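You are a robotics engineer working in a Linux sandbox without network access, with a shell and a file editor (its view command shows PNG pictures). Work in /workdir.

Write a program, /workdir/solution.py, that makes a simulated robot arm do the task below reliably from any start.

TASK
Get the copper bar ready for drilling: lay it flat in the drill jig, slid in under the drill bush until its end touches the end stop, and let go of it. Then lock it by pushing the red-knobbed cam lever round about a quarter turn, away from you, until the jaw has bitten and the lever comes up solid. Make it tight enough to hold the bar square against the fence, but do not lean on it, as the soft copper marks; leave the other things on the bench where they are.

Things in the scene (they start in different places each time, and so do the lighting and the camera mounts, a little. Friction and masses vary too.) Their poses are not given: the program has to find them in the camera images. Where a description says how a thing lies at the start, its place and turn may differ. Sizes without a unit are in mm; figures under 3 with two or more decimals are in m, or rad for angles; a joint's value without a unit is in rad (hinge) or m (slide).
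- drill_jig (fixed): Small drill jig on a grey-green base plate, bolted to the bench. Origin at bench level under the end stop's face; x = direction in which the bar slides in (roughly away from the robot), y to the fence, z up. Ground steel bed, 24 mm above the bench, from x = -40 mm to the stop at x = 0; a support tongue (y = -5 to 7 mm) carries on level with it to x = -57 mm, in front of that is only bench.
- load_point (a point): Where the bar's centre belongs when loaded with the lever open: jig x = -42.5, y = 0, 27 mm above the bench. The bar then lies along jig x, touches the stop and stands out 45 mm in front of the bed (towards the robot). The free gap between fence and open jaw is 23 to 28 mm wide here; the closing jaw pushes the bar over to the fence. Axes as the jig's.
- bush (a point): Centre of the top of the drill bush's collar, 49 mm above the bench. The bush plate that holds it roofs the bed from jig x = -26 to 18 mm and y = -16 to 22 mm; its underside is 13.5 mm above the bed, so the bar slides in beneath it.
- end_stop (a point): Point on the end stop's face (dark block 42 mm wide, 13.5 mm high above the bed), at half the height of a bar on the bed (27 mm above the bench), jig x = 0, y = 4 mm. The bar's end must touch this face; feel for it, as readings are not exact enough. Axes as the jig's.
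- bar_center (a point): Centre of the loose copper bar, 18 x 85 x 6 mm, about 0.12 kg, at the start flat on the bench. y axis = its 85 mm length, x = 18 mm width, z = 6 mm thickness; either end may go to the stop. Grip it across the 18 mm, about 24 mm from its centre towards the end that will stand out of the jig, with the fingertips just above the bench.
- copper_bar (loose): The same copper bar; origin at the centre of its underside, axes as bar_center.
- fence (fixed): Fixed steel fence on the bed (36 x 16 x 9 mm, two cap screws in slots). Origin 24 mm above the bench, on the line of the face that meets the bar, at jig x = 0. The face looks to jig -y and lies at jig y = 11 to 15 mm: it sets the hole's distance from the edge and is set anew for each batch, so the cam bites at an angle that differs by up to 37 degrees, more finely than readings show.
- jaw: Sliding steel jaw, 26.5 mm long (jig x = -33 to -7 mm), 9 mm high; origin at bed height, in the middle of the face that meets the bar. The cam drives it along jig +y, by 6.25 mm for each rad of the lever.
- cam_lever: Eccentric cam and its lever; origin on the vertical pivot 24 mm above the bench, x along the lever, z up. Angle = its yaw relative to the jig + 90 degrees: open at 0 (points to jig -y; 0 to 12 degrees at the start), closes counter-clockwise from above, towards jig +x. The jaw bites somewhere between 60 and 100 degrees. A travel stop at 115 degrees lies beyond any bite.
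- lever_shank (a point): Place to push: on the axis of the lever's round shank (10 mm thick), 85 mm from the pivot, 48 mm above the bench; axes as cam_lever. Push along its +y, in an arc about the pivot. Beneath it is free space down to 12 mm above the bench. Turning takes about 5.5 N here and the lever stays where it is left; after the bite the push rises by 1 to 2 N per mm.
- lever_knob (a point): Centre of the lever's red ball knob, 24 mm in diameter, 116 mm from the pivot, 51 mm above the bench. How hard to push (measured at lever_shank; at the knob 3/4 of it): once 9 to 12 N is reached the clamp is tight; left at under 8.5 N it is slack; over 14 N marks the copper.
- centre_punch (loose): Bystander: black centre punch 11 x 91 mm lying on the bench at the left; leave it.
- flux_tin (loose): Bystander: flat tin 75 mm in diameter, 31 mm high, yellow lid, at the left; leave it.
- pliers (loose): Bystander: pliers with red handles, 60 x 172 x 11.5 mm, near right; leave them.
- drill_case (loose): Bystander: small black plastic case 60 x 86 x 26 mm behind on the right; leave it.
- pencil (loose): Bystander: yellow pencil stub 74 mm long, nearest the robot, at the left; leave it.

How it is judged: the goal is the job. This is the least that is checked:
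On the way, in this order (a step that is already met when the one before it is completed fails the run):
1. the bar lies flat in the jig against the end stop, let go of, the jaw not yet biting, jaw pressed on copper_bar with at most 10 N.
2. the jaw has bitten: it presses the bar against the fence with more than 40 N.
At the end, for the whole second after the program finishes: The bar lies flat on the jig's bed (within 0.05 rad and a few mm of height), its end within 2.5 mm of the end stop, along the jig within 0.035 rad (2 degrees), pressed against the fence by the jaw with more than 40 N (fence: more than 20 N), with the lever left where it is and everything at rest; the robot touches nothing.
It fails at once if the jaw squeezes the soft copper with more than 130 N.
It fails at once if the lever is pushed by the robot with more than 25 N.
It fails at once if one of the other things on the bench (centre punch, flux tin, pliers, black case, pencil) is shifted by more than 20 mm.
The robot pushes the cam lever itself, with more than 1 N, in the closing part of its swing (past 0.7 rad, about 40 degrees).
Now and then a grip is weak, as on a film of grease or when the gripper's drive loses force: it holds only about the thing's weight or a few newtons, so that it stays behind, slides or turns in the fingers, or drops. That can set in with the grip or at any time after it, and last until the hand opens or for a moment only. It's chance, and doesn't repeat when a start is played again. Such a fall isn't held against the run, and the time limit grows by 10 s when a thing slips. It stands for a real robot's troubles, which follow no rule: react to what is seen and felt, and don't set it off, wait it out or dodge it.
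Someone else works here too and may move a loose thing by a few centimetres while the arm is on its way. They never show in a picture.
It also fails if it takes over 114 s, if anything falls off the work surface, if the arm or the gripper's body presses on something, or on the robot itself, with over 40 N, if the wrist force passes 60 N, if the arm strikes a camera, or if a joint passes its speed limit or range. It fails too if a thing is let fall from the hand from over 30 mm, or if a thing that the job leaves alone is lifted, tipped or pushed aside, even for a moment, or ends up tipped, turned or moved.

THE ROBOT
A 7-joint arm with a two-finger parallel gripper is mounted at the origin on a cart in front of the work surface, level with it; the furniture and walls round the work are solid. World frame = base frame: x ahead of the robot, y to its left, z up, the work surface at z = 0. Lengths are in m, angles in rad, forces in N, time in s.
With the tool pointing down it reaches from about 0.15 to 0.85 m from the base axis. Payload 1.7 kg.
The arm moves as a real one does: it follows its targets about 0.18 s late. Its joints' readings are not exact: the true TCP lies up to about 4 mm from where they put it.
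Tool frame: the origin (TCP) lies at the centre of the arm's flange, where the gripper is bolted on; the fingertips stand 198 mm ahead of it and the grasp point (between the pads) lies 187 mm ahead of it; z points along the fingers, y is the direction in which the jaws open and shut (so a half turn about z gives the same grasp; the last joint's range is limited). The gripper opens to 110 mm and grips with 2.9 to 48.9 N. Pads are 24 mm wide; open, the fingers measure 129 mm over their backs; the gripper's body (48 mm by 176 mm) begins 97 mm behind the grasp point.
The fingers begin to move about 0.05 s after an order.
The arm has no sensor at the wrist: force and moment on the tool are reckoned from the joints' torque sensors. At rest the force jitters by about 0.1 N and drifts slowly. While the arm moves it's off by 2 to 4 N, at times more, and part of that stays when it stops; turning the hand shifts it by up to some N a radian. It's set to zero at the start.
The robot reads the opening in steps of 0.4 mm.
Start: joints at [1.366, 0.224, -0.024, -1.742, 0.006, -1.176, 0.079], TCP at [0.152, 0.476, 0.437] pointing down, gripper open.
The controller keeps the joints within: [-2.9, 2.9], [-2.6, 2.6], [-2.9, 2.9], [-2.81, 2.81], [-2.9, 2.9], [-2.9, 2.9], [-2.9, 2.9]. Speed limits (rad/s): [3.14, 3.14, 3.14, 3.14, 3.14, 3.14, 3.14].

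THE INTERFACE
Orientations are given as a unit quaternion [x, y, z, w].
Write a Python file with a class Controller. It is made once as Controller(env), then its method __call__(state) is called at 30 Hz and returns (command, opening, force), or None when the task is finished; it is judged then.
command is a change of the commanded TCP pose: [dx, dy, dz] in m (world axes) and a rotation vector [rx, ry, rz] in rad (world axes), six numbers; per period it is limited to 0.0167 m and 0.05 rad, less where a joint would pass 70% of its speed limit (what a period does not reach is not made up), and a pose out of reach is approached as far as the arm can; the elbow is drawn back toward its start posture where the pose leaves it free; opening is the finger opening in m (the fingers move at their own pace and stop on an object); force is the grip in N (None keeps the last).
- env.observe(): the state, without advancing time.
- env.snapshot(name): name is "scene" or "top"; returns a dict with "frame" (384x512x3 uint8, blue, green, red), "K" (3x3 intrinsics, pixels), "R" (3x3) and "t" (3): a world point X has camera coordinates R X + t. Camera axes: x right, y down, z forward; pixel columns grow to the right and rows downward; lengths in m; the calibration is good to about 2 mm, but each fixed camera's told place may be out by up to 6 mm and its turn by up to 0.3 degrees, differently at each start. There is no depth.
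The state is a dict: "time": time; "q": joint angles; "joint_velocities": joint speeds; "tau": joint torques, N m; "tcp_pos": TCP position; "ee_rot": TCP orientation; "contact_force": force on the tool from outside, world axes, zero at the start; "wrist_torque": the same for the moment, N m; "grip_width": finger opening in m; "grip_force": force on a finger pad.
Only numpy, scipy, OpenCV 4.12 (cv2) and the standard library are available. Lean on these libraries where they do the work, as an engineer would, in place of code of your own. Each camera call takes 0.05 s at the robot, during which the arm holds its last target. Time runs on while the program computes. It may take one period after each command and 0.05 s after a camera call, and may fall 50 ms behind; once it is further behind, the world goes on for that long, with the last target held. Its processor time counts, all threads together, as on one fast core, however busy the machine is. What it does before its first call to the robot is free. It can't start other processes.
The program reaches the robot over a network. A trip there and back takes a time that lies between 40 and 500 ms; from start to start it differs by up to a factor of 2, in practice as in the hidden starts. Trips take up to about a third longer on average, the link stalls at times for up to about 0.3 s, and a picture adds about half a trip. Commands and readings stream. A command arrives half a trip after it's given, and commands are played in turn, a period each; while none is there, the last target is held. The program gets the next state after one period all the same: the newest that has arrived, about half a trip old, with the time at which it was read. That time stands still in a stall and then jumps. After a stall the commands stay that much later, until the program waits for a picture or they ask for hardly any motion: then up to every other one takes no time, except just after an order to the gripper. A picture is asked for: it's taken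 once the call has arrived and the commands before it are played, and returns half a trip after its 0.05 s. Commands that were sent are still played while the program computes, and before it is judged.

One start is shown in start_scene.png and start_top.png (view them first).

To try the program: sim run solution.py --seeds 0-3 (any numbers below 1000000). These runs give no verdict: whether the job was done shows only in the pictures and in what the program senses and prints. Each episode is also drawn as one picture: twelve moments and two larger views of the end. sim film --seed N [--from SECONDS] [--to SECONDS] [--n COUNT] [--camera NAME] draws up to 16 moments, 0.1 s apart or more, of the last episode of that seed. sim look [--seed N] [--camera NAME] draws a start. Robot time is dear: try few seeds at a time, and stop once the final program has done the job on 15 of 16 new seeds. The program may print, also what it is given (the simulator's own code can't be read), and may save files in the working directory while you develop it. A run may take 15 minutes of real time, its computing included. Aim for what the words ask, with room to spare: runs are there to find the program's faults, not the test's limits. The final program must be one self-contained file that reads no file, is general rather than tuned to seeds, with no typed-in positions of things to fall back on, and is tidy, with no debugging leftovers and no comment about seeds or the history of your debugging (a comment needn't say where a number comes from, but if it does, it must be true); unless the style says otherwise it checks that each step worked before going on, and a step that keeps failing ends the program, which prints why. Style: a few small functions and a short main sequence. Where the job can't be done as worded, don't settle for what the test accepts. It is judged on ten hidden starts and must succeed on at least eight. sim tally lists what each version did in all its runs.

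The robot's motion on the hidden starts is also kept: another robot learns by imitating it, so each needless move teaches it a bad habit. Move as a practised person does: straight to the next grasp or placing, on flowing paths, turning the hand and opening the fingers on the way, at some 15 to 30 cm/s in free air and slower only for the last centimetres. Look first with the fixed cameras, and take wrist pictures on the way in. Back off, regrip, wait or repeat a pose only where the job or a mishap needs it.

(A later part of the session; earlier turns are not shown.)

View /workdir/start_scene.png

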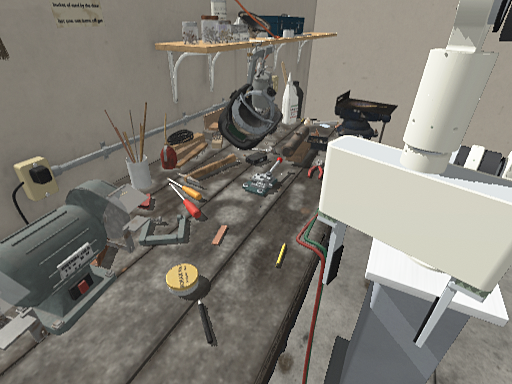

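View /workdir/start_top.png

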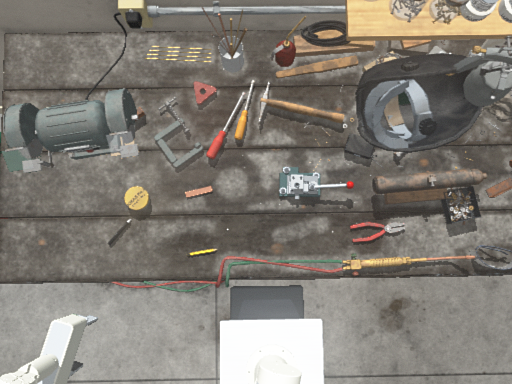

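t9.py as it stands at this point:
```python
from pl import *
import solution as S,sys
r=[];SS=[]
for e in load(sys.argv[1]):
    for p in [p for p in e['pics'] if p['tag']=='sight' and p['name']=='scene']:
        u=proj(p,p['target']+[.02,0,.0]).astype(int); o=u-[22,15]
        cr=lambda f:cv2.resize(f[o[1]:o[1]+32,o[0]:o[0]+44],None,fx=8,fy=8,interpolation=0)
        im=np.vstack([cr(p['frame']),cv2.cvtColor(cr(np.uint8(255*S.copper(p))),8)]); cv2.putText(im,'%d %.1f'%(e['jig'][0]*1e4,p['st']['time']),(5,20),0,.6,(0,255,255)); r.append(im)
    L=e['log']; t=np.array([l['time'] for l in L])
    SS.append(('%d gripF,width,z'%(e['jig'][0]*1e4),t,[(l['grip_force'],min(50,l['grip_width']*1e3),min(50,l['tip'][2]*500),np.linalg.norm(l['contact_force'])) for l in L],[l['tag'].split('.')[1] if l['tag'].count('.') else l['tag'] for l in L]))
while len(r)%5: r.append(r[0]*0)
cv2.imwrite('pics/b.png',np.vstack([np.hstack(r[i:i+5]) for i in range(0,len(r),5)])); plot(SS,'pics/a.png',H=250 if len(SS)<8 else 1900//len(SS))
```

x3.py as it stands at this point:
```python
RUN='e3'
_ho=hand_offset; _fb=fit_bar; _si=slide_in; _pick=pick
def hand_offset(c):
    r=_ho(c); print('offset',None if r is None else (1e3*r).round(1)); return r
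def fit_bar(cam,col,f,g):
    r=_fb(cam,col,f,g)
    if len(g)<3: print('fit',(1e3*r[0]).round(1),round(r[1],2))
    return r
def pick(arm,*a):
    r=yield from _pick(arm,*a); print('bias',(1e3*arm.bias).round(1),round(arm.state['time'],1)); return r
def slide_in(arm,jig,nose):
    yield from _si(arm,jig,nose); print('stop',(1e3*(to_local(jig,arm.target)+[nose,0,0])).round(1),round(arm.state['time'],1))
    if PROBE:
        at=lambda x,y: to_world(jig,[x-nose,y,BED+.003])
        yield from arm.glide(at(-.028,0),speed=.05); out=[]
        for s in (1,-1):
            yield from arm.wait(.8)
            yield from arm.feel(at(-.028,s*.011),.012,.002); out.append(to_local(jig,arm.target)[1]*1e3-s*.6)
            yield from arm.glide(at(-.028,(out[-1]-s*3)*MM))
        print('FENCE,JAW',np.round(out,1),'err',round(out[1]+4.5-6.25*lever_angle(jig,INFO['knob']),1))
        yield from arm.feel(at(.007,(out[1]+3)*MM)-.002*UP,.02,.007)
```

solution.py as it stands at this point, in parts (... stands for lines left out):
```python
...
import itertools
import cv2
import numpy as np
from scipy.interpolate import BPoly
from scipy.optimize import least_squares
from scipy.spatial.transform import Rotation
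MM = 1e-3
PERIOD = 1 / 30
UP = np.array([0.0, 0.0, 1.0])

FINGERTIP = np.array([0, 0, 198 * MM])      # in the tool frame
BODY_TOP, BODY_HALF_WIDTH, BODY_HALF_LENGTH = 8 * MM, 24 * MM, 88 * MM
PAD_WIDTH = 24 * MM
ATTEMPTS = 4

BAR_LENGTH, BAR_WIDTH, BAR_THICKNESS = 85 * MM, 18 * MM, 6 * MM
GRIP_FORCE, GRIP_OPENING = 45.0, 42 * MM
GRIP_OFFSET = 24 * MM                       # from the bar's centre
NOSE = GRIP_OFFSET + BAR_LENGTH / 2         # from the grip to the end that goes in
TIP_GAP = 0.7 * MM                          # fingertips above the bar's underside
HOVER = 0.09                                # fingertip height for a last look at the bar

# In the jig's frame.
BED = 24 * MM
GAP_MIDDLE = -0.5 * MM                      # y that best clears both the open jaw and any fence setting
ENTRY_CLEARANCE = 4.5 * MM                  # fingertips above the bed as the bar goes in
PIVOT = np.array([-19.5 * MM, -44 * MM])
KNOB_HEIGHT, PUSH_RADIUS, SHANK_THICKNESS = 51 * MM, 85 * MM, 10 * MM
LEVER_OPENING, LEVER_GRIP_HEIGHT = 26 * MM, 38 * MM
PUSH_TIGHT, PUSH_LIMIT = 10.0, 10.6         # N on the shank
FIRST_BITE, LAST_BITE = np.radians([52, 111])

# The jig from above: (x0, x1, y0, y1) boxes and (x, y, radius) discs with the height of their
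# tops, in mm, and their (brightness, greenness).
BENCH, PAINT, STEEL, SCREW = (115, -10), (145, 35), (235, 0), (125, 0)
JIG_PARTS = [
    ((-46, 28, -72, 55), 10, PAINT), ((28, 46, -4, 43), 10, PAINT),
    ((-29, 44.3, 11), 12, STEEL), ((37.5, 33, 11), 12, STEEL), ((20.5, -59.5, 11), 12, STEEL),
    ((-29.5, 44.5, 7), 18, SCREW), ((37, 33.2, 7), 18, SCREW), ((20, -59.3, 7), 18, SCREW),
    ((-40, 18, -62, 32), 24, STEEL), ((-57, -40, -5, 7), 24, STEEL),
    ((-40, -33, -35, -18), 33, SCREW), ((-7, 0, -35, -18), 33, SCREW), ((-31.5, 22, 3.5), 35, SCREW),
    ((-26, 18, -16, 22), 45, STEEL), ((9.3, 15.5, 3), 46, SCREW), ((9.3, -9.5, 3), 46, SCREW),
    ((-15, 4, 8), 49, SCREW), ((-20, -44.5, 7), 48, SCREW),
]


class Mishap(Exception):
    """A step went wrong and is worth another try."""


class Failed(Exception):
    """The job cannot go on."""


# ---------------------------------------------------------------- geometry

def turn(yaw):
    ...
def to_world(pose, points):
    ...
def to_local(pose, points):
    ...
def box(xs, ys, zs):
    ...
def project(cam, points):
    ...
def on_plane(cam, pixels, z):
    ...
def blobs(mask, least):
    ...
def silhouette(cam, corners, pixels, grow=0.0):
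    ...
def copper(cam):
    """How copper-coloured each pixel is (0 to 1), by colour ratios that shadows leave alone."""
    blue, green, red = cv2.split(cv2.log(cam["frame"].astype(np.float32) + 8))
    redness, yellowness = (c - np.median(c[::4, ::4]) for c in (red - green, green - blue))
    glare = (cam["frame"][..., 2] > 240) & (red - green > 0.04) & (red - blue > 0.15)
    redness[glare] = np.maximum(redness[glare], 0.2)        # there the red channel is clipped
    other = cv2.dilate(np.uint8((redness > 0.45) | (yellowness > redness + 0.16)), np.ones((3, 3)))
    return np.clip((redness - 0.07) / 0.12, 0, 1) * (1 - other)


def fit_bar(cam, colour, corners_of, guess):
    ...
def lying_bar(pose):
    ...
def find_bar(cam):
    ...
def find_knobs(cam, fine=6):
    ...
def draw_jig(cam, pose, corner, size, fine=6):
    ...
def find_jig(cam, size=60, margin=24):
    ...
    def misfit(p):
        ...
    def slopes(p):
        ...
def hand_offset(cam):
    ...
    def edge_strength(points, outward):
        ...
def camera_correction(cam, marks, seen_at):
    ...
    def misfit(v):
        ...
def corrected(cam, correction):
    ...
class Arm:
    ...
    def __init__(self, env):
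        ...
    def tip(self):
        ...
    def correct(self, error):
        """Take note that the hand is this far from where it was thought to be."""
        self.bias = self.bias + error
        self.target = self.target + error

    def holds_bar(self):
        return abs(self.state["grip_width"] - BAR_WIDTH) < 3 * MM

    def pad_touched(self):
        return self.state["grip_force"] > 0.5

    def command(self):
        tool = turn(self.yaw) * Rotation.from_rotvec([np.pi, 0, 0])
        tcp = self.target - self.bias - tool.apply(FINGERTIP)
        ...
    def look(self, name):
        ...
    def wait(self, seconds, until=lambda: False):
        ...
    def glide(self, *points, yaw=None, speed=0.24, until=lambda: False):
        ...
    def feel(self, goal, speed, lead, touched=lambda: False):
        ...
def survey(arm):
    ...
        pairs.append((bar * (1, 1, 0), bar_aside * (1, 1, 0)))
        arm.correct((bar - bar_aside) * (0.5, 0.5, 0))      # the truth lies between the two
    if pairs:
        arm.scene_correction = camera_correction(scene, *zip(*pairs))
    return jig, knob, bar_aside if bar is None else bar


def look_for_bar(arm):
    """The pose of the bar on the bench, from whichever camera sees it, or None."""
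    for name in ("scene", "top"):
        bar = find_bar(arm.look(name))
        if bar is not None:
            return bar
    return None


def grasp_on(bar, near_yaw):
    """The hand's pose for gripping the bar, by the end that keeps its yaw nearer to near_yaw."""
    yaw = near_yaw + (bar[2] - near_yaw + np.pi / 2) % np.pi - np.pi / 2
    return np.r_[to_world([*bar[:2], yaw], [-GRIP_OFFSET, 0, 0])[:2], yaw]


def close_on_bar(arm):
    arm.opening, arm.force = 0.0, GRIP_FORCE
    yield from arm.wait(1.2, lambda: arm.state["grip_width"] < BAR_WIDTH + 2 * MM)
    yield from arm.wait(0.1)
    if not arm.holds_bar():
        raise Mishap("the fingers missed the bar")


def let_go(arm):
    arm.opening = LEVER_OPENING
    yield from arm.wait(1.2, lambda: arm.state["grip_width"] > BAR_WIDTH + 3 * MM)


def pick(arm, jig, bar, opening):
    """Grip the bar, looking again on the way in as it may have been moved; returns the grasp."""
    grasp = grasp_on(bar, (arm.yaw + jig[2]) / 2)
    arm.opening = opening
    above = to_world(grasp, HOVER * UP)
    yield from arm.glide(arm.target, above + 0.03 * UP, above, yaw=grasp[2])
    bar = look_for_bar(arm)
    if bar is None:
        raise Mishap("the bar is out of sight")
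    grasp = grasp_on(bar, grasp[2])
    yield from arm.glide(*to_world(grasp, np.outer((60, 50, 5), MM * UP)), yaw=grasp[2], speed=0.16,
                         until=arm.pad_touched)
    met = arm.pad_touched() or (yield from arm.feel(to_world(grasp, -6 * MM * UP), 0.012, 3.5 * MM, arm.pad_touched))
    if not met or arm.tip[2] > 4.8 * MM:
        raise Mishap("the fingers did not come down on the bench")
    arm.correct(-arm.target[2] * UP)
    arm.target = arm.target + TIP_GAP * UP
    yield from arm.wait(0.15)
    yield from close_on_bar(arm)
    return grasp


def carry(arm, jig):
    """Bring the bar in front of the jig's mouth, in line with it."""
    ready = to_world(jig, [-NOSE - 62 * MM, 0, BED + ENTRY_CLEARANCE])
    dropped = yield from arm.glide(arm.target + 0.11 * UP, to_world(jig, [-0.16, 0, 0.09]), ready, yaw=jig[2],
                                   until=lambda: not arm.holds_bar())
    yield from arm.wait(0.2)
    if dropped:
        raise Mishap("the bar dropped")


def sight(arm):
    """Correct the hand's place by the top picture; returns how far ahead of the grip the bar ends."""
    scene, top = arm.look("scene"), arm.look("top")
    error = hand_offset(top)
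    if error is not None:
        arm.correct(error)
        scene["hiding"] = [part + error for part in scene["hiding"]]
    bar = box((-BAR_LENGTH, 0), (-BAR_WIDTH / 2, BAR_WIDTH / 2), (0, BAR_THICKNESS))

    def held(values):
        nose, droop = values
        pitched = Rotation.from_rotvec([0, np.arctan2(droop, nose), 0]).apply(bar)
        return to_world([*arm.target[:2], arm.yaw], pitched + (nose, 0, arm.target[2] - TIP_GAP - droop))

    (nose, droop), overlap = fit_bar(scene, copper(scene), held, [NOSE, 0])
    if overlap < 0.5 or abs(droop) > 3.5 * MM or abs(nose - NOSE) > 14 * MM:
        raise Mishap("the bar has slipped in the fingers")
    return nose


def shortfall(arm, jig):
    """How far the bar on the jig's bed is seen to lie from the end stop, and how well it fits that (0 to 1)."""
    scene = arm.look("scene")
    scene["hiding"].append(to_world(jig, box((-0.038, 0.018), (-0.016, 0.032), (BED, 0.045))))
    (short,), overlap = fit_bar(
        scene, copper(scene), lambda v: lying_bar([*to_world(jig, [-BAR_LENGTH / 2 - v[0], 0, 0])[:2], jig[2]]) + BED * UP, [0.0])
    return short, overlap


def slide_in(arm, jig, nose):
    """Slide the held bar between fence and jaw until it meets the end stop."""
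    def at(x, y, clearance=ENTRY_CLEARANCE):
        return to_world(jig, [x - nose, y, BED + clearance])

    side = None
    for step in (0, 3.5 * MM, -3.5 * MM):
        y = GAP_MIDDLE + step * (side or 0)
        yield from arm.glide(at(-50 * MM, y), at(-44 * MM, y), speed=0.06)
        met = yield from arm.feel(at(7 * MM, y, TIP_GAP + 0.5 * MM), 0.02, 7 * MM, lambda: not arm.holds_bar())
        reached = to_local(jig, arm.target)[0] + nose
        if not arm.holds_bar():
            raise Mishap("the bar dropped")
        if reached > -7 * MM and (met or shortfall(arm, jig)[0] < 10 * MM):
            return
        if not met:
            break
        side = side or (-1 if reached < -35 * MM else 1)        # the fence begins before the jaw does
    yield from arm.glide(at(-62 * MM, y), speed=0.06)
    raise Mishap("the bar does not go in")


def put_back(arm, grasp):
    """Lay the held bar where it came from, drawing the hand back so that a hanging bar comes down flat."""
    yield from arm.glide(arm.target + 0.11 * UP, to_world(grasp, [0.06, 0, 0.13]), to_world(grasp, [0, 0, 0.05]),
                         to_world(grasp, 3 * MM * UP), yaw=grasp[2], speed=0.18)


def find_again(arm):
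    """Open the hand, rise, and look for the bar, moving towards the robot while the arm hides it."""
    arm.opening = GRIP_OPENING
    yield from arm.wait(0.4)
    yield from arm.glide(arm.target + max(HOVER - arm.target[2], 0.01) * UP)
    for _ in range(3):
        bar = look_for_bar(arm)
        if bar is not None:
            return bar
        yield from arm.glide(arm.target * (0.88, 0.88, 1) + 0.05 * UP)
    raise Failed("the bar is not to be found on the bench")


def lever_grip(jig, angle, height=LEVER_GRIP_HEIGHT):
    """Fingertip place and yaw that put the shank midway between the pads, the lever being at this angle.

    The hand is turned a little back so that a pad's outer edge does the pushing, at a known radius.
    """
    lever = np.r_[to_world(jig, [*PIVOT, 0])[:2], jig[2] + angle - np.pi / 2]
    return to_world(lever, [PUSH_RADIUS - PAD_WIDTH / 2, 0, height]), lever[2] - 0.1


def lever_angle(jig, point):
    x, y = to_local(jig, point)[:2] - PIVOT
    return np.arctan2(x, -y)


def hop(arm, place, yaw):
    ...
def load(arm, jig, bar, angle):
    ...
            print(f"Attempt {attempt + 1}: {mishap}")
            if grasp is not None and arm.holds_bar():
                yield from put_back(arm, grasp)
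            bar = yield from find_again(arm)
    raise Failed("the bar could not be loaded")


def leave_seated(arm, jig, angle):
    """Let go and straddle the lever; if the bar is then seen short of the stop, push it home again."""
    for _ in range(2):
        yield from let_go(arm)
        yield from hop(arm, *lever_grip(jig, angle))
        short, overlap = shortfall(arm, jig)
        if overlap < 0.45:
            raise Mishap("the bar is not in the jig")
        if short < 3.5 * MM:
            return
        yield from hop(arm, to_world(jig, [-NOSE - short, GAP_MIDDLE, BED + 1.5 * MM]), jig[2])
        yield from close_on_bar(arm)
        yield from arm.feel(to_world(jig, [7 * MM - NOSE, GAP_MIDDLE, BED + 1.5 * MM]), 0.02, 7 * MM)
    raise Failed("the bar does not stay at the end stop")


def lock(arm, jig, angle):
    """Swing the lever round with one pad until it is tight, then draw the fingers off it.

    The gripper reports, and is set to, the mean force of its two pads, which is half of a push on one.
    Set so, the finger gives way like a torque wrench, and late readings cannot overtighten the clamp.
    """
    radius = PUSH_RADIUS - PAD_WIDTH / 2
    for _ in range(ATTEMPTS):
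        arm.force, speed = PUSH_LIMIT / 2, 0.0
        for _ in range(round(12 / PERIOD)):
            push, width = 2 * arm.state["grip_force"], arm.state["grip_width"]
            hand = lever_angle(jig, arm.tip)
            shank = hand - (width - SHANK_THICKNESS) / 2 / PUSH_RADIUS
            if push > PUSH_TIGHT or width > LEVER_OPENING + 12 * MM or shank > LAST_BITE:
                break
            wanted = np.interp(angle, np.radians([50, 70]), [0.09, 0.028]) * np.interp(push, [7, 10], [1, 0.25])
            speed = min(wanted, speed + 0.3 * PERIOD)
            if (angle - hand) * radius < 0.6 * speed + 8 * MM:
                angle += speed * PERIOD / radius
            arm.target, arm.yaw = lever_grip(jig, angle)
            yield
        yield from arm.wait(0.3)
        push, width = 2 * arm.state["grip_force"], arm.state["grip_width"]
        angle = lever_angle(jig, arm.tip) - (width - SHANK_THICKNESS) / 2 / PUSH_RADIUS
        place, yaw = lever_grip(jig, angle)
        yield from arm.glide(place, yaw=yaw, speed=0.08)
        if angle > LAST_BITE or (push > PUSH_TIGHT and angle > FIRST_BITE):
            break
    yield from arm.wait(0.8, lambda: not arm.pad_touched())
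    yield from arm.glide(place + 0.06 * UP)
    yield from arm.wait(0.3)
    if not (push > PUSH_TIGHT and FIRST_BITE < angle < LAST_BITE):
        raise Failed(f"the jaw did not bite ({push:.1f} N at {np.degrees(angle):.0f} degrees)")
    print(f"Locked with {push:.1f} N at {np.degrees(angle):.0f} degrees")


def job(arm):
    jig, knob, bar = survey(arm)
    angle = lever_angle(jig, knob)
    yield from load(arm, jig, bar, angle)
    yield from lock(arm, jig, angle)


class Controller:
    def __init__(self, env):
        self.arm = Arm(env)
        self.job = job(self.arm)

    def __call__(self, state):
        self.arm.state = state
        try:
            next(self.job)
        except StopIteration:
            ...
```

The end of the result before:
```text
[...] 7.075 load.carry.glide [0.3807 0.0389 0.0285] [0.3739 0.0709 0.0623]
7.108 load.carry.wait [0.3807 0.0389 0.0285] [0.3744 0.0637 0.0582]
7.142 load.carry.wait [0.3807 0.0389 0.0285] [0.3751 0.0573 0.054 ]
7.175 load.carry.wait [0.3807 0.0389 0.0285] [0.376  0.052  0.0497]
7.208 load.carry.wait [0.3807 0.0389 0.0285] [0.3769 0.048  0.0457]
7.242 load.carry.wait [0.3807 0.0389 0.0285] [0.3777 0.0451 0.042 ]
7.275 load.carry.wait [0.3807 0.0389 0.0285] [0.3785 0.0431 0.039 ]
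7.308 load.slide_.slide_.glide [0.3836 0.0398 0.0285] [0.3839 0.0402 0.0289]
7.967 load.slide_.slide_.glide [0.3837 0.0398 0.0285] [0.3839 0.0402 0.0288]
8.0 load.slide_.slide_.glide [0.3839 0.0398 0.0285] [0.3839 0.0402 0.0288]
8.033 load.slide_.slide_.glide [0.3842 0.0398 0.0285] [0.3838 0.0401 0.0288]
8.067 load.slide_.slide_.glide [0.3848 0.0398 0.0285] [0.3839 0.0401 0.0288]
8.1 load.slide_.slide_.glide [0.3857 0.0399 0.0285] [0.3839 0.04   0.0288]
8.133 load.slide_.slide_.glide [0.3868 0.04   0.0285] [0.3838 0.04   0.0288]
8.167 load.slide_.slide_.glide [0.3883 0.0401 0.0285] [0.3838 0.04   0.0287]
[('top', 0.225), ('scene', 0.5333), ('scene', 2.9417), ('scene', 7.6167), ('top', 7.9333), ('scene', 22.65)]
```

```bash
cd /workdir; python - <<'E'
s=open('solution.py').read()
def rep(a,b):
    global s
    assert s.count(a)==1,a
    s=s.replace(a,b)
def between(a,b,new):
    global s
    s=s[:s.index(a)]+new+s[s.index(b):]
rep('''    glare = (cam["frame"][..., 2] > 240) & (red - green > 0.04) & (red - blue > 0.15)
    redness[glare] = np.maximum(redness[glare], 0.2)        # there the red channel is clipped
''','''    glare = (cam["frame"][..., 2] > 240) & (red - blue > 0.16) & (red - blue < 0.5)
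    redness[glare] = np.maximum(redness[glare], 0.2)        # there the red channel is clipped
''')
rep("ATTEMPTS = 4","ATTEMPTS = 6")
rep('''GAP_MIDDLE = -0.5 * MM                      # y that best clears both the open jaw and any fence setting
ENTRY_CLEARANCE = 4.5 * MM                  # fingertips above the bed as the bar goes in
''','''GAP_MIDDLE = -1.1 * MM                      # y that best clears both the open jaw and any fence setting
''')
rep('''class Failed(Exception):''','''class WeakGrip(Mishap):
    """The pads' force was felt to sag."""


class Failed(Exception):''')
rep('''    def pad_touched(self):''','''    def grip_sags(self):
        return self.state["grip_force"] < 0.75 * GRIP_FORCE or not self.holds_bar()

    def pad_touched(self):''')
between("def look_for_bar","def grasp_on",'''def at_mouth(jig, bar):
    """Whether the bar may be leaning on the jig, in which case the slanting scene view misplaces it."""
    x, y, _ = to_local(jig, bar * (1, 1, 0))
    return -0.12 < x < 0 and abs(y) < 0.06


''')
between("def close_on_bar","def shortfall",'''def close_on_bar(arm):
    arm.opening, arm.force = 0.0, GRIP_FORCE
    yield from arm.wait(1.2, lambda: not arm.grip_sags() or arm.state["grip_width"] < BAR_WIDTH / 2)
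    if not arm.holds_bar():
        raise Mishap("the fingers missed the bar")


def let_go(arm):
    arm.opening = RELEASE_OPENING
    yield from arm.wait(1.2, lambda: arm.state["grip_width"] > BAR_WIDTH + 3 * MM)


def reach(arm, jig, bar, opening):
    """Bring the fingers down astride the bar, looking again on the way in; returns the grasp."""
    grasp = grasp_on(bar, (arm.yaw + jig[2]) / 2)
    arm.opening = opening
    above = to_world(grasp, HOVER * UP)
    yield from arm.glide(above + min(0.03, np.linalg.norm(above - arm.target) / 10) * UP, above, yaw=grasp[2])
    if not at_mouth(jig, bar):
        bar = find_bar(arm.look("scene"))
        if bar is None:
            raise Mishap("the bar is out of sight")
        grasp = grasp_on(bar, grasp[2])
    yield from arm.glide(*to_world(grasp, np.outer((60, 50, 4.5), MM * UP)), yaw=grasp[2], speed=0.16,
                         until=arm.pad_touched)
    met = arm.pad_touched() or (yield from arm.feel(to_world(grasp, -6 * MM * UP), 0.007, 2.3 * MM, arm.pad_touched))
    if not met or arm.tip[2] > 4.8 * MM:
        raise Mishap("the fingers did not come down on the bench")
    arm.correct(-arm.target[2] * UP)
    arm.target = arm.target + TIP_GAP * UP
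    yield from arm.wait(0.15)
    return grasp


def carry(arm, jig):
    """Bring the bar in front of the jig's mouth, in line with it."""
    ready = to_world(jig, [-NOSE - 62 * MM, 0, BED + 4.5 * MM])
    if ((yield from arm.glide(arm.target + 0.11 * UP, to_world(jig, [-0.16, 0, 0.09]), ready, yaw=jig[2],
                              until=arm.grip_sags))
            or (yield from arm.wait(0.25, arm.grip_sags))):
        raise WeakGrip("the grip gave way")


def sight(arm):
    """Correct the hand's place by the top picture; returns how far ahead of the grip the bar ends."""
    error = hand_offset(arm.look("top"))
    if error is not None:
        arm.correct(error)
    scene = arm.look("scene")
    bar = box((-BAR_LENGTH, 0), (-BAR_WIDTH / 2, BAR_WIDTH / 2), (0, BAR_THICKNESS))

    def held(values):
        nose, droop = values
        pitched = Rotation.from_rotvec([0, np.arctan2(droop, nose), 0]).apply(bar)
        return to_world([*arm.target[:2], arm.yaw], pitched + (nose, 0, arm.target[2] - TIP_GAP - droop))

    (nose, droop), overlap = fit_bar(scene, copper(scene), held, [NOSE, 0])
    if overlap < 0.5 or abs(droop) > 4 * MM or abs(nose - NOSE) > 11 * MM:
        raise Mishap("the bar sits badly in the fingers")
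    return nose


''')
between("def slide_in","def lever_grip",'''def slide_in(arm, jig, nose):
    """Slide the held bar between fence and jaw until it meets the end stop, sidestepping if it catches."""
    def at(x, y, height=2.8 * MM):
        return to_world(jig, [x - nose, y, BED + height])

    side = 0
    for step in (0, 3.5 * MM, -3.5 * MM):
        y = GAP_MIDDLE + step * side
        yield from arm.glide(at(-52 * MM, y, 4.5 * MM), at(-44 * MM, y), speed=0.06)
        met = yield from arm.feel(at(8 * MM, y, TIP_GAP + 0.5 * MM), 0.02, 7 * MM, lambda: not arm.holds_bar())
        reached = to_local(jig, arm.target)[0] + nose
        if not arm.holds_bar():
            raise Mishap("the bar dropped")
        if reached > -15 * MM and (met or shortfall(arm, jig)[0] < 10 * MM):
            return
        if not met:
            break
        side = side or (-1 if reached < -35.5 * MM else 1)      # the fence begins before the jaw does
    yield from arm.glide(at(-62 * MM, y), speed=0.06)
    raise Mishap("the bar does not go in")


def put_back(arm, grasp):
    """Lay the held bar where it came from, drawing the hand back so that a hanging bar comes down flat."""
    arc = min(1, np.hypot(*(arm.target - grasp)[:2]) / 0.1)
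    height = max(arm.target[2], 0.11 * arc)
    yield from arm.glide(np.r_[arm.target[:2], height * (1 + 0.3 * arc)], to_world(grasp, [0.06 * arc, 0, height]),
                         to_world(grasp, height / 2 * UP), to_world(grasp, 1.2 * MM * UP), yaw=grasp[2], speed=0.18,
                         until=lambda: not arm.holds_bar())
    yield from arm.wait(0.15)


def find_again(arm, jig):
    """Open the hand, rise and look for the bar; if need be, move aside to clear the view from the top."""
    arm.opening = GRIP_OPENING
    yield from arm.glide(arm.target + max(HOVER - arm.target[2], 0.01) * UP)
    bar = find_bar(arm.look("scene"))
    if bar is not None and not at_mouth(jig, bar):
        return bar
    for swing in (0.55, -1.1):
        aside = turn(swing if to_local(jig, arm.target)[1] < 0.12 else -abs(swing)).apply(arm.target)
        yield from arm.glide(np.r_[aside[:2] * 0.38 / np.hypot(*aside[:2]), 0.14])
        yield from arm.wait(0.2)
        bar = find_bar(arm.look("top"))
        if bar is not None:
            return bar
    raise Failed("the bar is not to be found on the bench")


''')
between("def load(","def lock(",'''def leave_seated(arm, jig, angle):
    """Let go and straddle the lever; if the bar is then seen short of the stop, push it home again."""
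    for _ in range(3):
        yield from let_go(arm)
        yield from hop(arm, *lever_grip(jig, angle))
        short, overlap = shortfall(arm, jig)
        if overlap < 0.45:
            raise Mishap("the bar is not in the jig")
        if short < 3 * MM:
            return
        yield from push_home(arm, jig, short)
    raise Failed("the bar does not stay at the end stop")


def push_home(arm, jig, short):
    """Grip the bar again where it lies on the bed and slide it on to the end stop."""
    arm.opening = RELEASE_OPENING + 6 * MM
    yield from hop(arm, to_world(jig, [-NOSE - short, GAP_MIDDLE, BED + 1.2 * MM]), jig[2])
    yield from arm.wait(0.2)
    yield from close_on_bar(arm)
    yield from arm.feel(to_world(jig, [8 * MM - NOSE, GAP_MIDDLE, BED + 1.2 * MM]), 0.02, 7 * MM)


def load(arm, jig, bar, angle):
    """Put the bar in the jig, trying again after a mishap; ends with the fingers astride the lever."""
    grasp = None
    for attempt in range(ATTEMPTS):
        try:
            if grasp is None:
                grasp = yield from reach(arm, jig, bar, GRIP_OPENING + min(attempt, 3) * 3 * MM)
            yield from close_on_bar(arm)
            yield from carry(arm, jig)
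            yield from slide_in(arm, jig, sight(arm))
            yield from leave_seated(arm, jig, angle)
            return
        except Mishap as mishap:
            print(f"Attempt {attempt + 1}: {mishap}")
            if grasp is not None and arm.holds_bar():
                yield from put_back(arm, grasp)
            if isinstance(mishap, WeakGrip) and arm.holds_bar():
                yield from let_go(arm)
            else:
                grasp, bar = None, (yield from find_again(arm, jig))
    raise Failed("the bar could not be loaded")


''')
s=s.replace("LEVER_OPENING, LEVER_GRIP_HEIGHT = 26 * MM, 38 * MM","LEVER_GRIP_HEIGHT = 38 * MM").replace("LEVER_OPENING","RELEASE_OPENING")
rep("GRIP_FORCE, GRIP_OPENING = 45.0, 42 * MM","GRIP_FORCE, GRIP_OPENING, RELEASE_OPENING = 45.0, 42 * MM, 26 * MM")
between("def lock(","def job(",'''def swing(arm, jig, angle):
    """Push the lever round with one pad until it comes up solid; returns the push and the lever's angle.

    The gripper reports, and is set to, the mean force of its two pads, which is half of a push on one.
    Set so, the finger gives way like a torque wrench, and late readings cannot overtighten the clamp.
    """
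    arm.force = PUSH_LIMIT / 2
    radius, speed = PUSH_RADIUS - PAD_WIDTH / 2, 0.0
    for _ in range(round(12 / PERIOD)):
        push, width = 2 * arm.state["grip_force"], arm.state["grip_width"]
        hand = lever_angle(jig, arm.tip)
        shank = hand - (width - SHANK_THICKNESS) / 2 / PUSH_RADIUS
        if (push > PUSH_TIGHT and shank > FIRST_BITE) or width > RELEASE_OPENING + 12 * MM or shank > LAST_BITE:
            break
        wanted = np.interp(angle, np.radians([50, 70]), [0.09, 0.028])
        speed = min(wanted * np.interp(push, [7.5, 10], [1, 0.4]), speed + 0.3 * PERIOD)
        if (angle - hand) * radius < 0.6 * speed + 10 * MM:
            angle += speed * PERIOD / radius
        arm.target, arm.yaw = lever_grip(jig, angle)
        yield
    return push, shank


def lock(arm, jig, angle):
    """Tighten the cam and lift the fingers off its lever."""
    for _ in range(3):
        push, angle = yield from swing(arm, jig, angle)
        tight = push > PUSH_TIGHT and FIRST_BITE < angle < LAST_BITE
        place, yaw = lever_grip(jig, angle)
        yield from arm.glide(place, yaw=yaw, speed=0.08)
        yield from arm.wait(0.8, lambda: not arm.pad_touched())
        if tight or angle > LAST_BITE:
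            break
    yield from arm.glide(place + 0.06 * UP)
    yield from arm.wait(0.3)
    if not tight:
        raise Failed(f"the jaw did not bite ({push:.1f} N at {np.degrees(angle):.0f} degrees)")
    print(f"Locked at {np.degrees(angle):.0f} degrees")


''')
open('solution.py','w').write(s)
s=open('x3.py').read().replace('pick','reach').replace("RUN='e3'","")
s+='''
_lock=lock
def lock(arm,jig,angle):
    n=len(Controller.log); yield from _lock(arm,jig,angle); L=Controller.log[n:]
    print('peak push %.1f, max width %.1f'%(2*max(l['grip_force'] for l in L),1e3*max(l['grip_width'] for l in L)))
'''
open('x3.py','w').write(s)
E
(cat solution.py; echo "PROBE=0;RUN='e4'"; cat x3.py wrap.py) > dev.py; sim run dev.py --seeds 10-15 | grep -v drawn; python t9.py 'd/e4*'
```

View /workdir/pics/a.png

```text
seed 10: ran (20.87 s, 0.11 s of it while the program computed)
  peaks (forces smoothed over 0.04 s; joint_speed as a share of its limit): {'wrist_N': 15.66, 'joint_speed': 0.31}
  printed:
    bias [-0.2  1.  -0.6] 5.6
    offset [ 1.5 -1.5  0. ]
    fit [61.2  3.9] 0.8
    stop [-0.9 -1.1 25.5] 13.1
    fit [-0.8] 0.72
    Locked at 68 degrees
    peak push 11.8, max width 37.0
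    d/e4_5225.pkl
seed 11: ran (20.22 s, 0.09 s of it while the program computed)
  peaks (forces smoothed over 0.04 s; joint_speed as a share of its limit): {'wrist_N': 22.67, 'joint_speed': 0.31}
  printed:
    bias [-2.5 -0.  -0.6] 5.1
    offset [-2.4 -1.5  0. ]
    fit [67.4  0.8] 0.78
    stop [ 0.1 -1.1 25.4] 11.3
    fit [1.5] 0.79
    Locked at 98 degrees
    peak push 11.2, max width 37.8
    d/e4_5382.pkl
seed 12: ran (21.66 s, 0.12 s of it while the program computed)
  peaks (forces smoothed over 0.04 s; joint_speed as a share of its limit): {'wrist_N': 14.36, 'joint_speed': 0.32}
  printed:
    bias [ 1.1  2.7 -0.7] 5.6
    offset [ 0.2 -0.  -0. ]
    fit [67.8  2.4] 0.84
    stop [ 3.6 -1.1 25.3] 13.4
    fit [-3.] 0.75
    Locked at 72 degrees
    peak push 12.0, max width 36.3
    d/e4_6164.pkl
seed 13: ran (22.61 s, 0.11 s of it while the program computed)
  peaks (forces smoothed over 0.04 s; joint_speed as a share of its limit): {'wrist_N': 12.21, 'joint_speed': 0.33}; upsets: ['copper_bar was moved 32 mm at 2.2 s']
  printed:
    bias [ 3.4  2.2 -0.6] 5.8
    offset [ 2.7 -2.6  0. ]
    fit [65.2  3.8] 0.74
    stop [ 2.9 -1.1 25.4] 13.1
    fit [-1.1] 0.63
    Locked at 98 degrees
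    peak push 11.7, max width 38.9
    d/e4_6956.pkl
seed 14: ran (57.5 s, 0.18 s of it while the program computed)
  peaks (forces smoothed over 0.04 s; joint_speed as a share of its limit): {'wrist_N': 16.31, 'joint_speed': 0.26}
  printed:
    bias [-1.4  0.8 -0.6] 5.9
    offset [4.2 2.1 0. ]
    fit [62.7 10.7] 0.78
    Attempt 1: the bar sits badly in the fingers
    bias [ 2.8  2.9 -0.6] 16.2
    offset [0.9 0.7 0. ]
    fit [65.   4.2] 0.8
    Attempt 2: the bar sits badly in the fingers
    bias [ 3.7  3.6 -0.6] 26.6
    offset [-0.9 -0.4 -0. ]
    fit [67.2  4.8] 0.8
    Attempt 3: the bar sits badly in the fingers
    bias [ 2.7  3.1 -0.7] 37.1
    Attempt 4: the grip gave way
    offset [0.4 0.3 0. ]
    fit [68.9  7.8] 0.78
    Attempt 5: the bar sits badly in the fingers
    bias [ 3.2  3.5 -0.7] 49.1
    offset [-0.9 -0.4 -0. ]
    fit [68.9  4.7] 0.79
    Attempt 6: the bar sits badly in the fingers
    Giving up: the bar could not be loaded
    d/e4_6369.pkl
seed 15: ran (19.92 s, 0.11 s of it while the program computed)
  peaks (forces smoothed over 0.04 s; joint_speed as a share of its limit): {'wrist_N': 15.16, 'joint_speed': 0.3}
  printed:
    bias [ 2.1  1.6 -0.7] 5.3
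    offset [-1.   0.2 -0. ]
    fit [62.8  3. ] 0.77
    stop [-0.8 -1.1 25.5] 12.3
    fit [0.8] 0.73
    Locked at 68 degrees
    peak push 11.1, max width 37.4
    d/e4_4905.pkl
6 run
```

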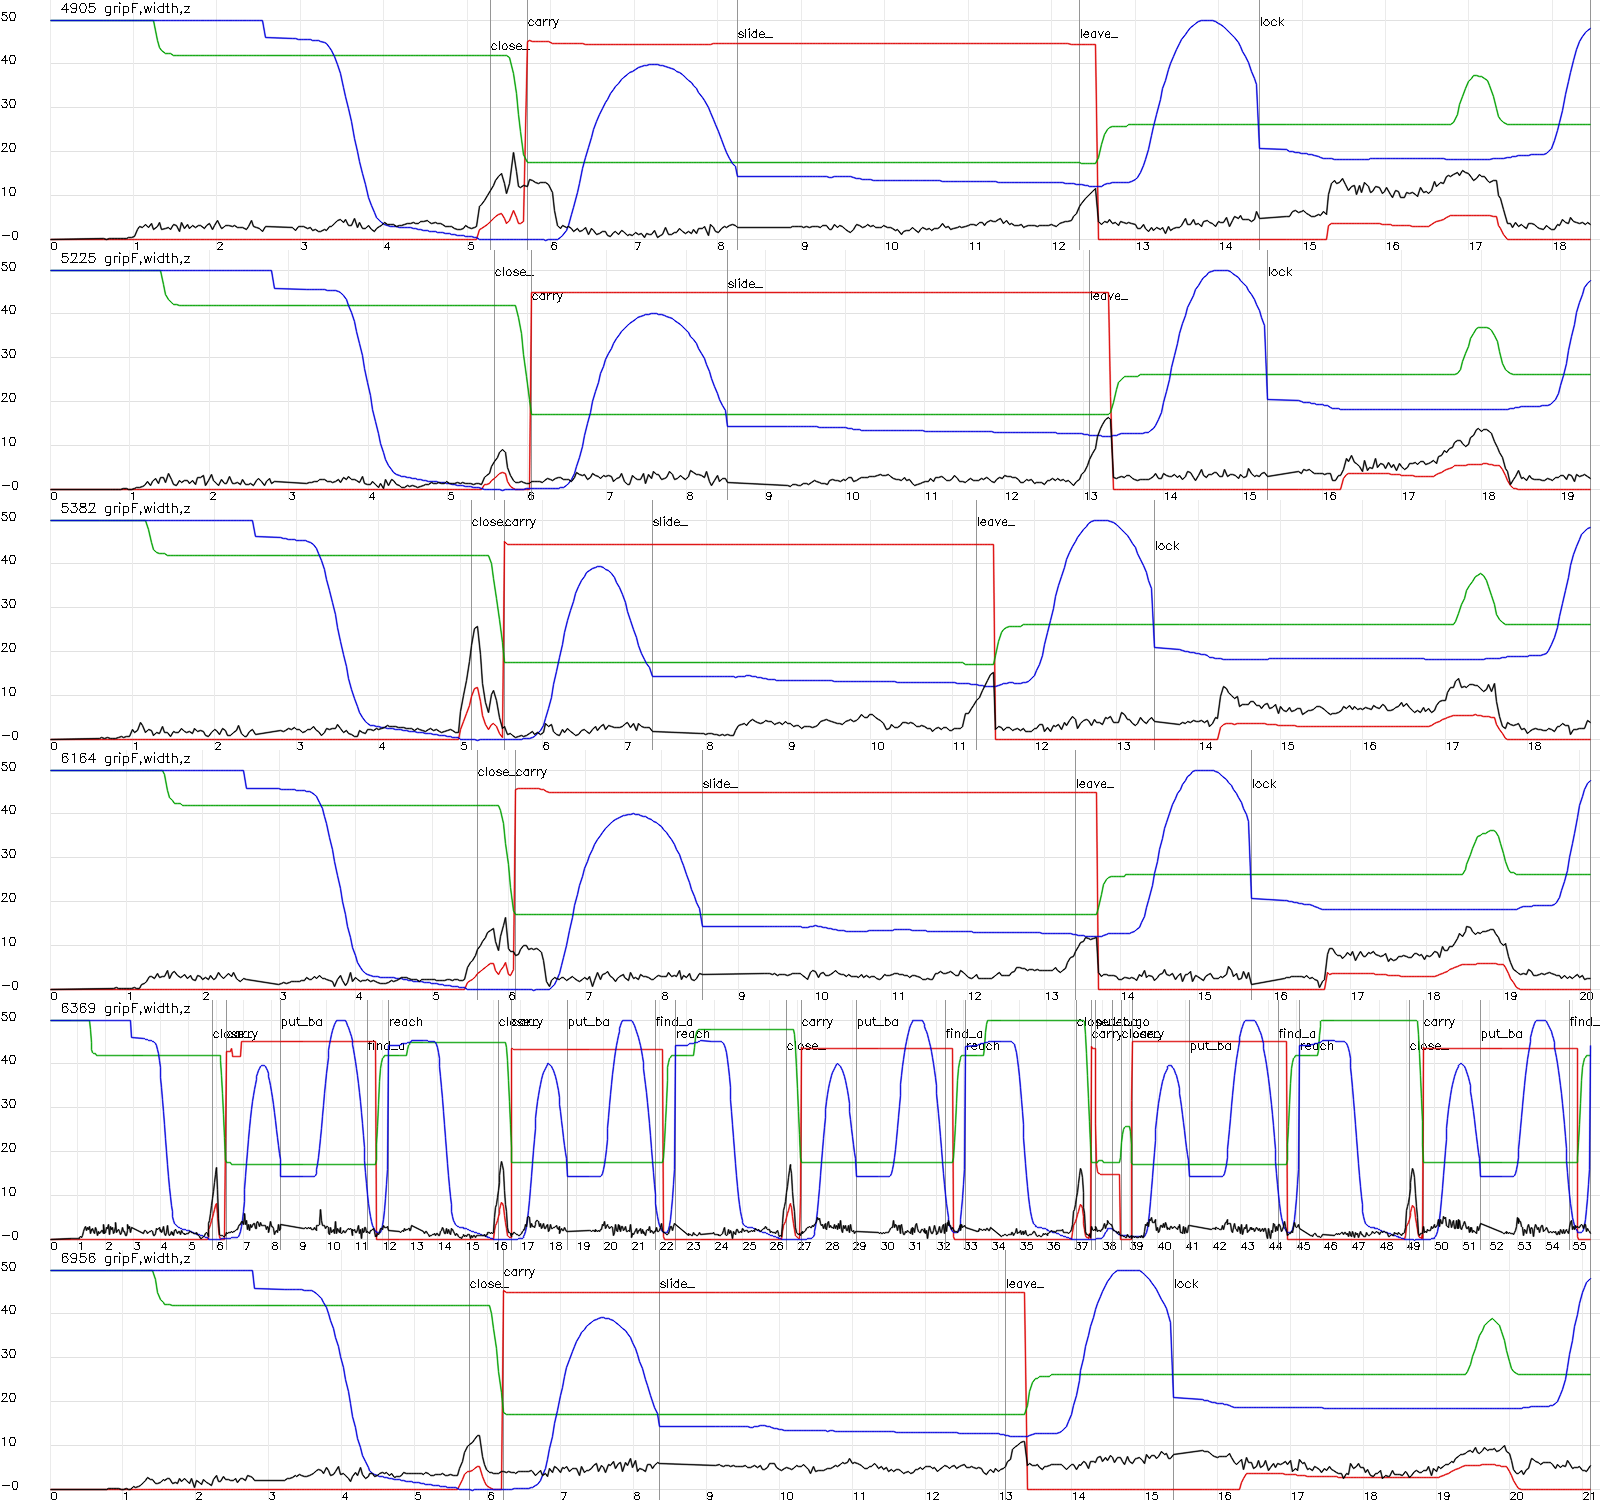

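```bash
cd /workdir; python - <<'E'
s=open('solution.py').read()
def rep(a,b):
    global s
    assert s.count(a)==1,a
    s=s.replace(a,b)
def between(a,b,new):
    global s
    s=s[:s.index(a)]+new+s[s.index(b):]
rep('''"""Correct the hand's place by the top picture; returns how far ahead of the grip the bar ends."""''','''"""Correct the hand's place by the top picture; returns how far the held bar sticks out, and droops."""''')
rep('''abs(droop) > 4 * MM or abs(nose - NOSE) > 11 * MM:
        raise Mishap("the bar sits badly in the fingers")
    return nose
''','''not -5 * MM < droop < 14 * MM or abs(nose - NOSE) > 11 * MM:
        raise Mishap("the bar sits badly in the fingers")
    return nose, droop
''')
between("def slide_in","        met = yield from arm.feel(at(8",'''def slide_in(arm, jig, nose, droop):
    """Slide the held bar between fence and jaw until it meets the end stop, sidestepping if it catches.

    A drooping bar is lifted over the tongue, which levels it as the hand comes down.
    """
    def at(x, y, height=2.8 * MM):
        return to_world(jig, [x - nose, y, BED + height])

    side = 0
    for step in (0, 3.5 * MM, -3.5 * MM):
        y = GAP_MIDDLE + step * side
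        if step:
            yield from arm.glide(at(-48 * MM, to_local(jig, arm.target)[1]), at(-48 * MM, y), at(-44 * MM, y), speed=0.06)
        else:
            lift = 1.5 * max(droop - 3 * MM, 0)
            yield from arm.glide(arm.target + lift * UP, at(-46 * MM, y, 4.5 * MM + lift), at(-44 * MM, y), speed=0.06)
''')
rep("slide_in(arm, jig, sight(arm))","slide_in(arm, jig, *sight(arm))")
between("def leave_seated","def load(",'''def leave_seated(arm, jig, angle):
    """Let go and straddle the lever; if the bar is then seen short of the stop, push it home again."""
    yield from let_go(arm)
    yield from hop(arm, *lever_grip(jig, angle))
    short, overlap = shortfall(arm, jig)
    if overlap < 0.45:
        raise Mishap("the bar is not in the jig")
    if short > 4 * MM:
        yield from hop(arm, to_world(jig, [-NOSE - short, GAP_MIDDLE, BED + 1.2 * MM]), jig[2])
        yield from arm.wait(0.2)
        yield from close_on_bar(arm)
        yield from arm.feel(to_world(jig, [8 * MM - NOSE, GAP_MIDDLE, BED + 1.2 * MM]), 0.02, 7 * MM)
        yield from let_go(arm)
        yield from hop(arm, *lever_grip(jig, angle))
        if shortfall(arm, jig)[0] > 6 * MM:
            raise Failed("the bar does not stay at the end stop")


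''')
rep("PUSH_TIGHT, PUSH_LIMIT = 10.0, 10.6 ","PUSH_TIGHT, PUSH_LIMIT = 9.7, 10.2  ")
open('solution.py','w').write(s)
s=open('x3.py').read().replace('def slide_in(arm,jig,nose):','def slide_in(arm,jig,nose,droop):').replace('_si(arm,jig,nose)','_si(arm,jig,nose,droop)')
s+='''
_job=job
def job(arm):
    try: yield from _job(arm)
    except Failed as e: print('FAILED',e)
    print('time',round(arm.state['time'],1))
    jig=INFO['jig']
    yield from arm.glide(arm.target+.05*UP,np.array([.36,.22,.16])); yield from arm.wait(.3)
    top=arm.look('top'); top['hiding'].append(to_world(jig,box((-.026,.018),(-.016,.022),(.037,.045))))
    v,o=_fb(top,copper(top),lambda v:lying_bar([*to_world(jig,[v[0]-.0425,v[1],0])[:2],jig[2]+v[2]])+BED*UP,[0,.003,0])
    print('END bar x,y,yaw',(v*[1e3,1e3,57.3]).round(1),round(o,2),'lever',[round(np.degrees(lever_angle(jig,k))) for k in find_knobs(top)])
'''
open('x3.py','w').write(s)
E
cat > inj.py <<'E'
_feel=Arm.feel; _cmd=Arm.command; _sight=sight; ST={'n':0,'done':False}
def fault():
    return FAULTS[int(INFO['jig'][0]*1e4)//3*3] if 0 else min(FAULTS.items(),key=lambda kv:abs(kv[0]-INFO['jig'][0]*1e4))[1]
def sight(arm):
    r=_sight(arm); k,v=fault()
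    if k=='side' and not ST['done']: ST['done']=True; arm.correct(turn(INFO['jig'][2]).apply([0,-v,0]))
    return r
def feel(self,goal,speed,lead,touched=lambda:False):
    k,v=fault()
    if k=='short' and speed==.02 and not ST['done']:
        ST['done']=True; yield from _feel(self,goal-turn(self.yaw).apply([.008+v,0,0]),speed,lead,touched); return True
    r=yield from _feel(self,goal,speed,lead,touched)
    if speed==.02: print('feel',r,(1e3*to_local(INFO['jig'],self.target)).round(1))
    return r
Arm.feel=feel
def command(self):
    c,o,f=_cmd(self); k,v=fault(); p=to_local(INFO['jig'],self.tip)
    if not ST['done'] and self.holds_bar() and o==0:
        if (k=='drop' and abs(p[1])<.004 and p[2]<.031 and p[0]+NOSE>v) or (k=='air' and abs(p[1])<v): ST['done']=True; ST['n']=6; print('inject',k,p)
    if ST['n']>0: ST['n']-=1; o=.024
    return c,o,f
Arm.command=command
E
(cat solution.py; echo "PROBE=0;RUN='e5';FAULTS={5225:('side',.005),5382:('side',-.005),6164:('drop',-.032),6956:('short',.008),6369:('none',0),4905:('drop',-.021),5080:('air',.08),6459:('drop',-.05)}"; cat x3.py inj.py wrap.py) > dev.py; sim run dev.py --seeds 10-15 | grep -v drawn;  sim run dev.py --seeds 7,9 | grep -v drawn
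```

```text
seed 10: ran (39.59 s, 0.14 s of it while the program computed)
  peaks (forces smoothed over 0.04 s; joint_speed as a share of its limit): {'wrist_N': 13.58, 'joint_speed': 0.31}
  printed:
    bias [-0.2  1.  -0.6] 5.6
    offset [ 1.5 -1.5  0. ]
    fit [61.1  3.9] 0.79
    feel True [-102.1   -1.1   26.7]
    feel True [-101.7   -4.6   26.7]
    feel True [-102.2    2.4   26.7]
    Attempt 1: the bar does not go in
    bias [ 0.4 -5.4 -0.6] 21.5
    offset [1.4 5.1 0. ]
    fit [57.9  2.6] 0.73
    feel True [-58.5  -1.1  25.5]
    stop [-0.5 -1.1 25.5] 29.1
    fit [-0.5] 0.73
    Locked at 68 degrees
    peak push 11.5, max width 40.8
    time 35.5
    END bar x,y,yaw [-0.6  3.3  0.1] 0.8 lever [70]
    d/e5_5225.pkl
seed 11: ran (25.72 s, 0.1 s of it while the program computed)
  peaks (forces smoothed over 0.04 s; joint_speed as a share of its limit): {'wrist_N': 22.83, 'joint_speed': 0.31}
  printed:
    bias [-2.5 -0.  -0.6] 5.2
    offset [-2.5 -1.7  0. ]
    fit [67.6  1. ] 0.78
    feel True [-100.2   -1.1   26.5]
    feel True [-67.3   2.4  25.4]
    stop [ 0.3  2.4 25.4] 12.9
    fit [1.2] 0.79
    Locked at 102 degrees
    peak push 10.3, max width 50.5
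    time 22.3
    END bar x,y,yaw [-2.1  5.5 -0.6] 0.83 lever [100]
    d/e5_5382.pkl
seed 12: ran (35.72 s, 0.11 s of it while the program computed)
  peaks (forces smoothed over 0.04 s; joint_speed as a share of its limit): {'wrist_N': 16.03, 'joint_speed': 0.32}
  printed:
    bias [ 1.1  2.7 -0.7] 5.6
    offset [0. 0. 0.]
    fit [68.   2.3] 0.83
    inject drop [-0.09837078 -0.0008243   0.02705746]
    feel True [-92.7  -1.1  26.2]
    Attempt 1: the bar dropped
    bias [ 1.1  2.7 -0.6] 18.8
    offset [-0.3 -0.5 -0. ]
    fit [69.4  2.5] 0.81
    feel True [-67.1  -1.1  25.4]
    stop [ 2.3 -1.1 25.4] 25.2
    fit [-3.1] 0.74
    Locked at 71 degrees
    peak push 11.7, max width 36.7
    time 31.9
    END bar x,y,yaw [-1.9  3.3 -0.2] 0.85 lever [74]
    d/e5_6164.pkl
seed 13: ran (31.42 s, 0.11 s of it while the program computed)
  peaks (forces smoothed over 0.04 s; joint_speed as a share of its limit): {'wrist_N': 12.72, 'joint_speed': 0.33}; upsets: ['copper_bar was moved 32 mm at 2.2 s']
  printed:
    bias [ 3.4  2.2 -0.6] 5.8
    offset [ 2.7 -2.6  0. ]
    fit [65.2  3.8] 0.74
    stop [-8.  -1.1 25.2] 12.3
    fit [8.1] 0.65
    feel False [-58.5  -1.1  25.2]
    fit [-1.1] 0.65
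    Locked at 98 degrees
    peak push 11.8, max width 44.9
    time 27.1
    END bar x,y,yaw [-0.8  6.3  0.6] 0.88 lever [100]
    d/e5_6956.pkl
seed 14: ran (24.36 s, 0.1 s of it while the program computed)
  peaks (forces smoothed over 0.04 s; joint_speed as a share of its limit): {'wrist_N': 15.87, 'joint_speed': 0.34}
  printed:
    bias [-1.4  0.8 -0.6] 5.9
    offset [4.2 2.1 0. ]
    fit [63.7  5.4] 0.77
    feel True [-64.6  -1.1  25.5]
    stop [-0.9 -1.1 25.5] 13.0
    fit [-0.4] 0.7
    Locked at 82 degrees
    peak push 11.2, max width 41.9
    time 20.2
    END bar x,y,yaw [-1.8  4.4 -1.5] 0.82 lever [85]
    d/e5_6369.pkl
seed 15: ran (32.62 s, 0.12 s of it while the program computed)
  peaks (forces smoothed over 0.04 s; joint_speed as a share of its limit): {'wrist_N': 21.22, 'joint_speed': 0.3}
  printed:
    bias [ 2.1  1.6 -0.8] 5.3
    offset [-1.   0.2 -0. ]
    fit [62.7  2.7] 0.77
    inject drop [-0.08719927 -0.00094205  0.0264344 ]
    feel True [-81.3  -1.1  26. ]
    Attempt 1: the bar dropped
    bias [ 1.1  1.8 -0.6] 17.5
    offset [-0.5 -0.1 -0. ]
    fit [65.4  2.8] 0.77
    feel True [-66.8  -1.1  25.5]
    stop [-1.4 -1.1 25.5] 23.1
    fit [0.3] 0.71
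    Locked at 68 degrees
    peak push 11.0, max width 36.7
    time 29.2
    END bar x,y,yaw [-1.8  3.5 -0. ] 0.83 lever [70]
    d/e5_4905.pkl
6 run
seed 7: ran (65.78 s, 0.19 s of it while the program computed)
  peaks (forces smoothed over 0.04 s; joint_speed as a share of its limit): {'wrist_N': 21.58, 'joint_speed': 0.24}
  printed:
    bias [ 3.4 -1.5 -0.6] 5.3
    offset [-0.6 -0.7 -0. ]
    fit [66.3  2. ] 0.79
    inject drop [-0.11644205 -0.00077336  0.02884968]
    feel True [-110.6   -1.1   26.8]
    Attempt 1: the bar dropped
    bias [ 2.8 -2.2 -0.5] 16.2
    offset [ 0.7 -0.1  0. ]
    fit [ 63.1 -24.8] 0.76
    Attempt 2: the bar sits badly in the fingers
    bias [ 3.6 -2.3 -0.6] 26.1
    offset [-0.2  0.  -0. ]
    fit [ 65.1 -24.2] 0.79
    Attempt 3: the bar sits badly in the fingers
    bias [ 3.3 -2.3 -0.6] 36.0
    offset [-0.2  0.3 -0. ]
    fit [ 64.6 -25.9] 0.77
    Attempt 4: the bar sits badly in the fingers
    bias [ 3.1 -2.  -0.6] 46.8
    offset [-0.3 -0.2  0. ]
    fit [ 65.3 -25.2] 0.72
    Attempt 5: the bar sits badly in the fingers
    bias [ 2.8 -2.2 -0.6] 57.0
    offset [ 0.7 -0.1  0. ]
    fit [ 65.1 -25. ] 0.79
    Attempt 6: the bar sits badly in the fingers
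    FAILED the bar could not be loaded
    time 63.0
    END bar x,y,yaw [-24.7   8.9 -11.1] 0.64 lever [3]
    d/e5_6459.pkl
seed 9: ran (30.77 s, 0.09 s of it while the program computed)
  peaks (forces smoothed over 0.04 s; joint_speed as a share of its limit): {'wrist_N': 22.26, 'joint_speed': 0.32}; upsets: ['copper_bar was moved 22 mm at 2.1 s']
  printed:
    bias [ 5.8  0.2 -0.6] 5.4
    inject air [-0.12442415  0.07565961  0.07560245]
    Attempt 1: the grip gave way
    bias [ 5.8  0.2 -0.5] 13.9
    offset [1.9 0.5 0. ]
    fit [63.9  1.4] 0.78
    feel True [-63.9  -1.1  25.4]
    stop [-0.  -1.1 25.4] 19.7
    fit [0.6] 0.79
    Locked at 98 degrees
    peak push 11.3, max width 39.6
    time 27.3
    END bar x,y,yaw [-3.5  6.4  1.4] 0.79 lever [99]
    d/e5_5080.pkl
2 run
```

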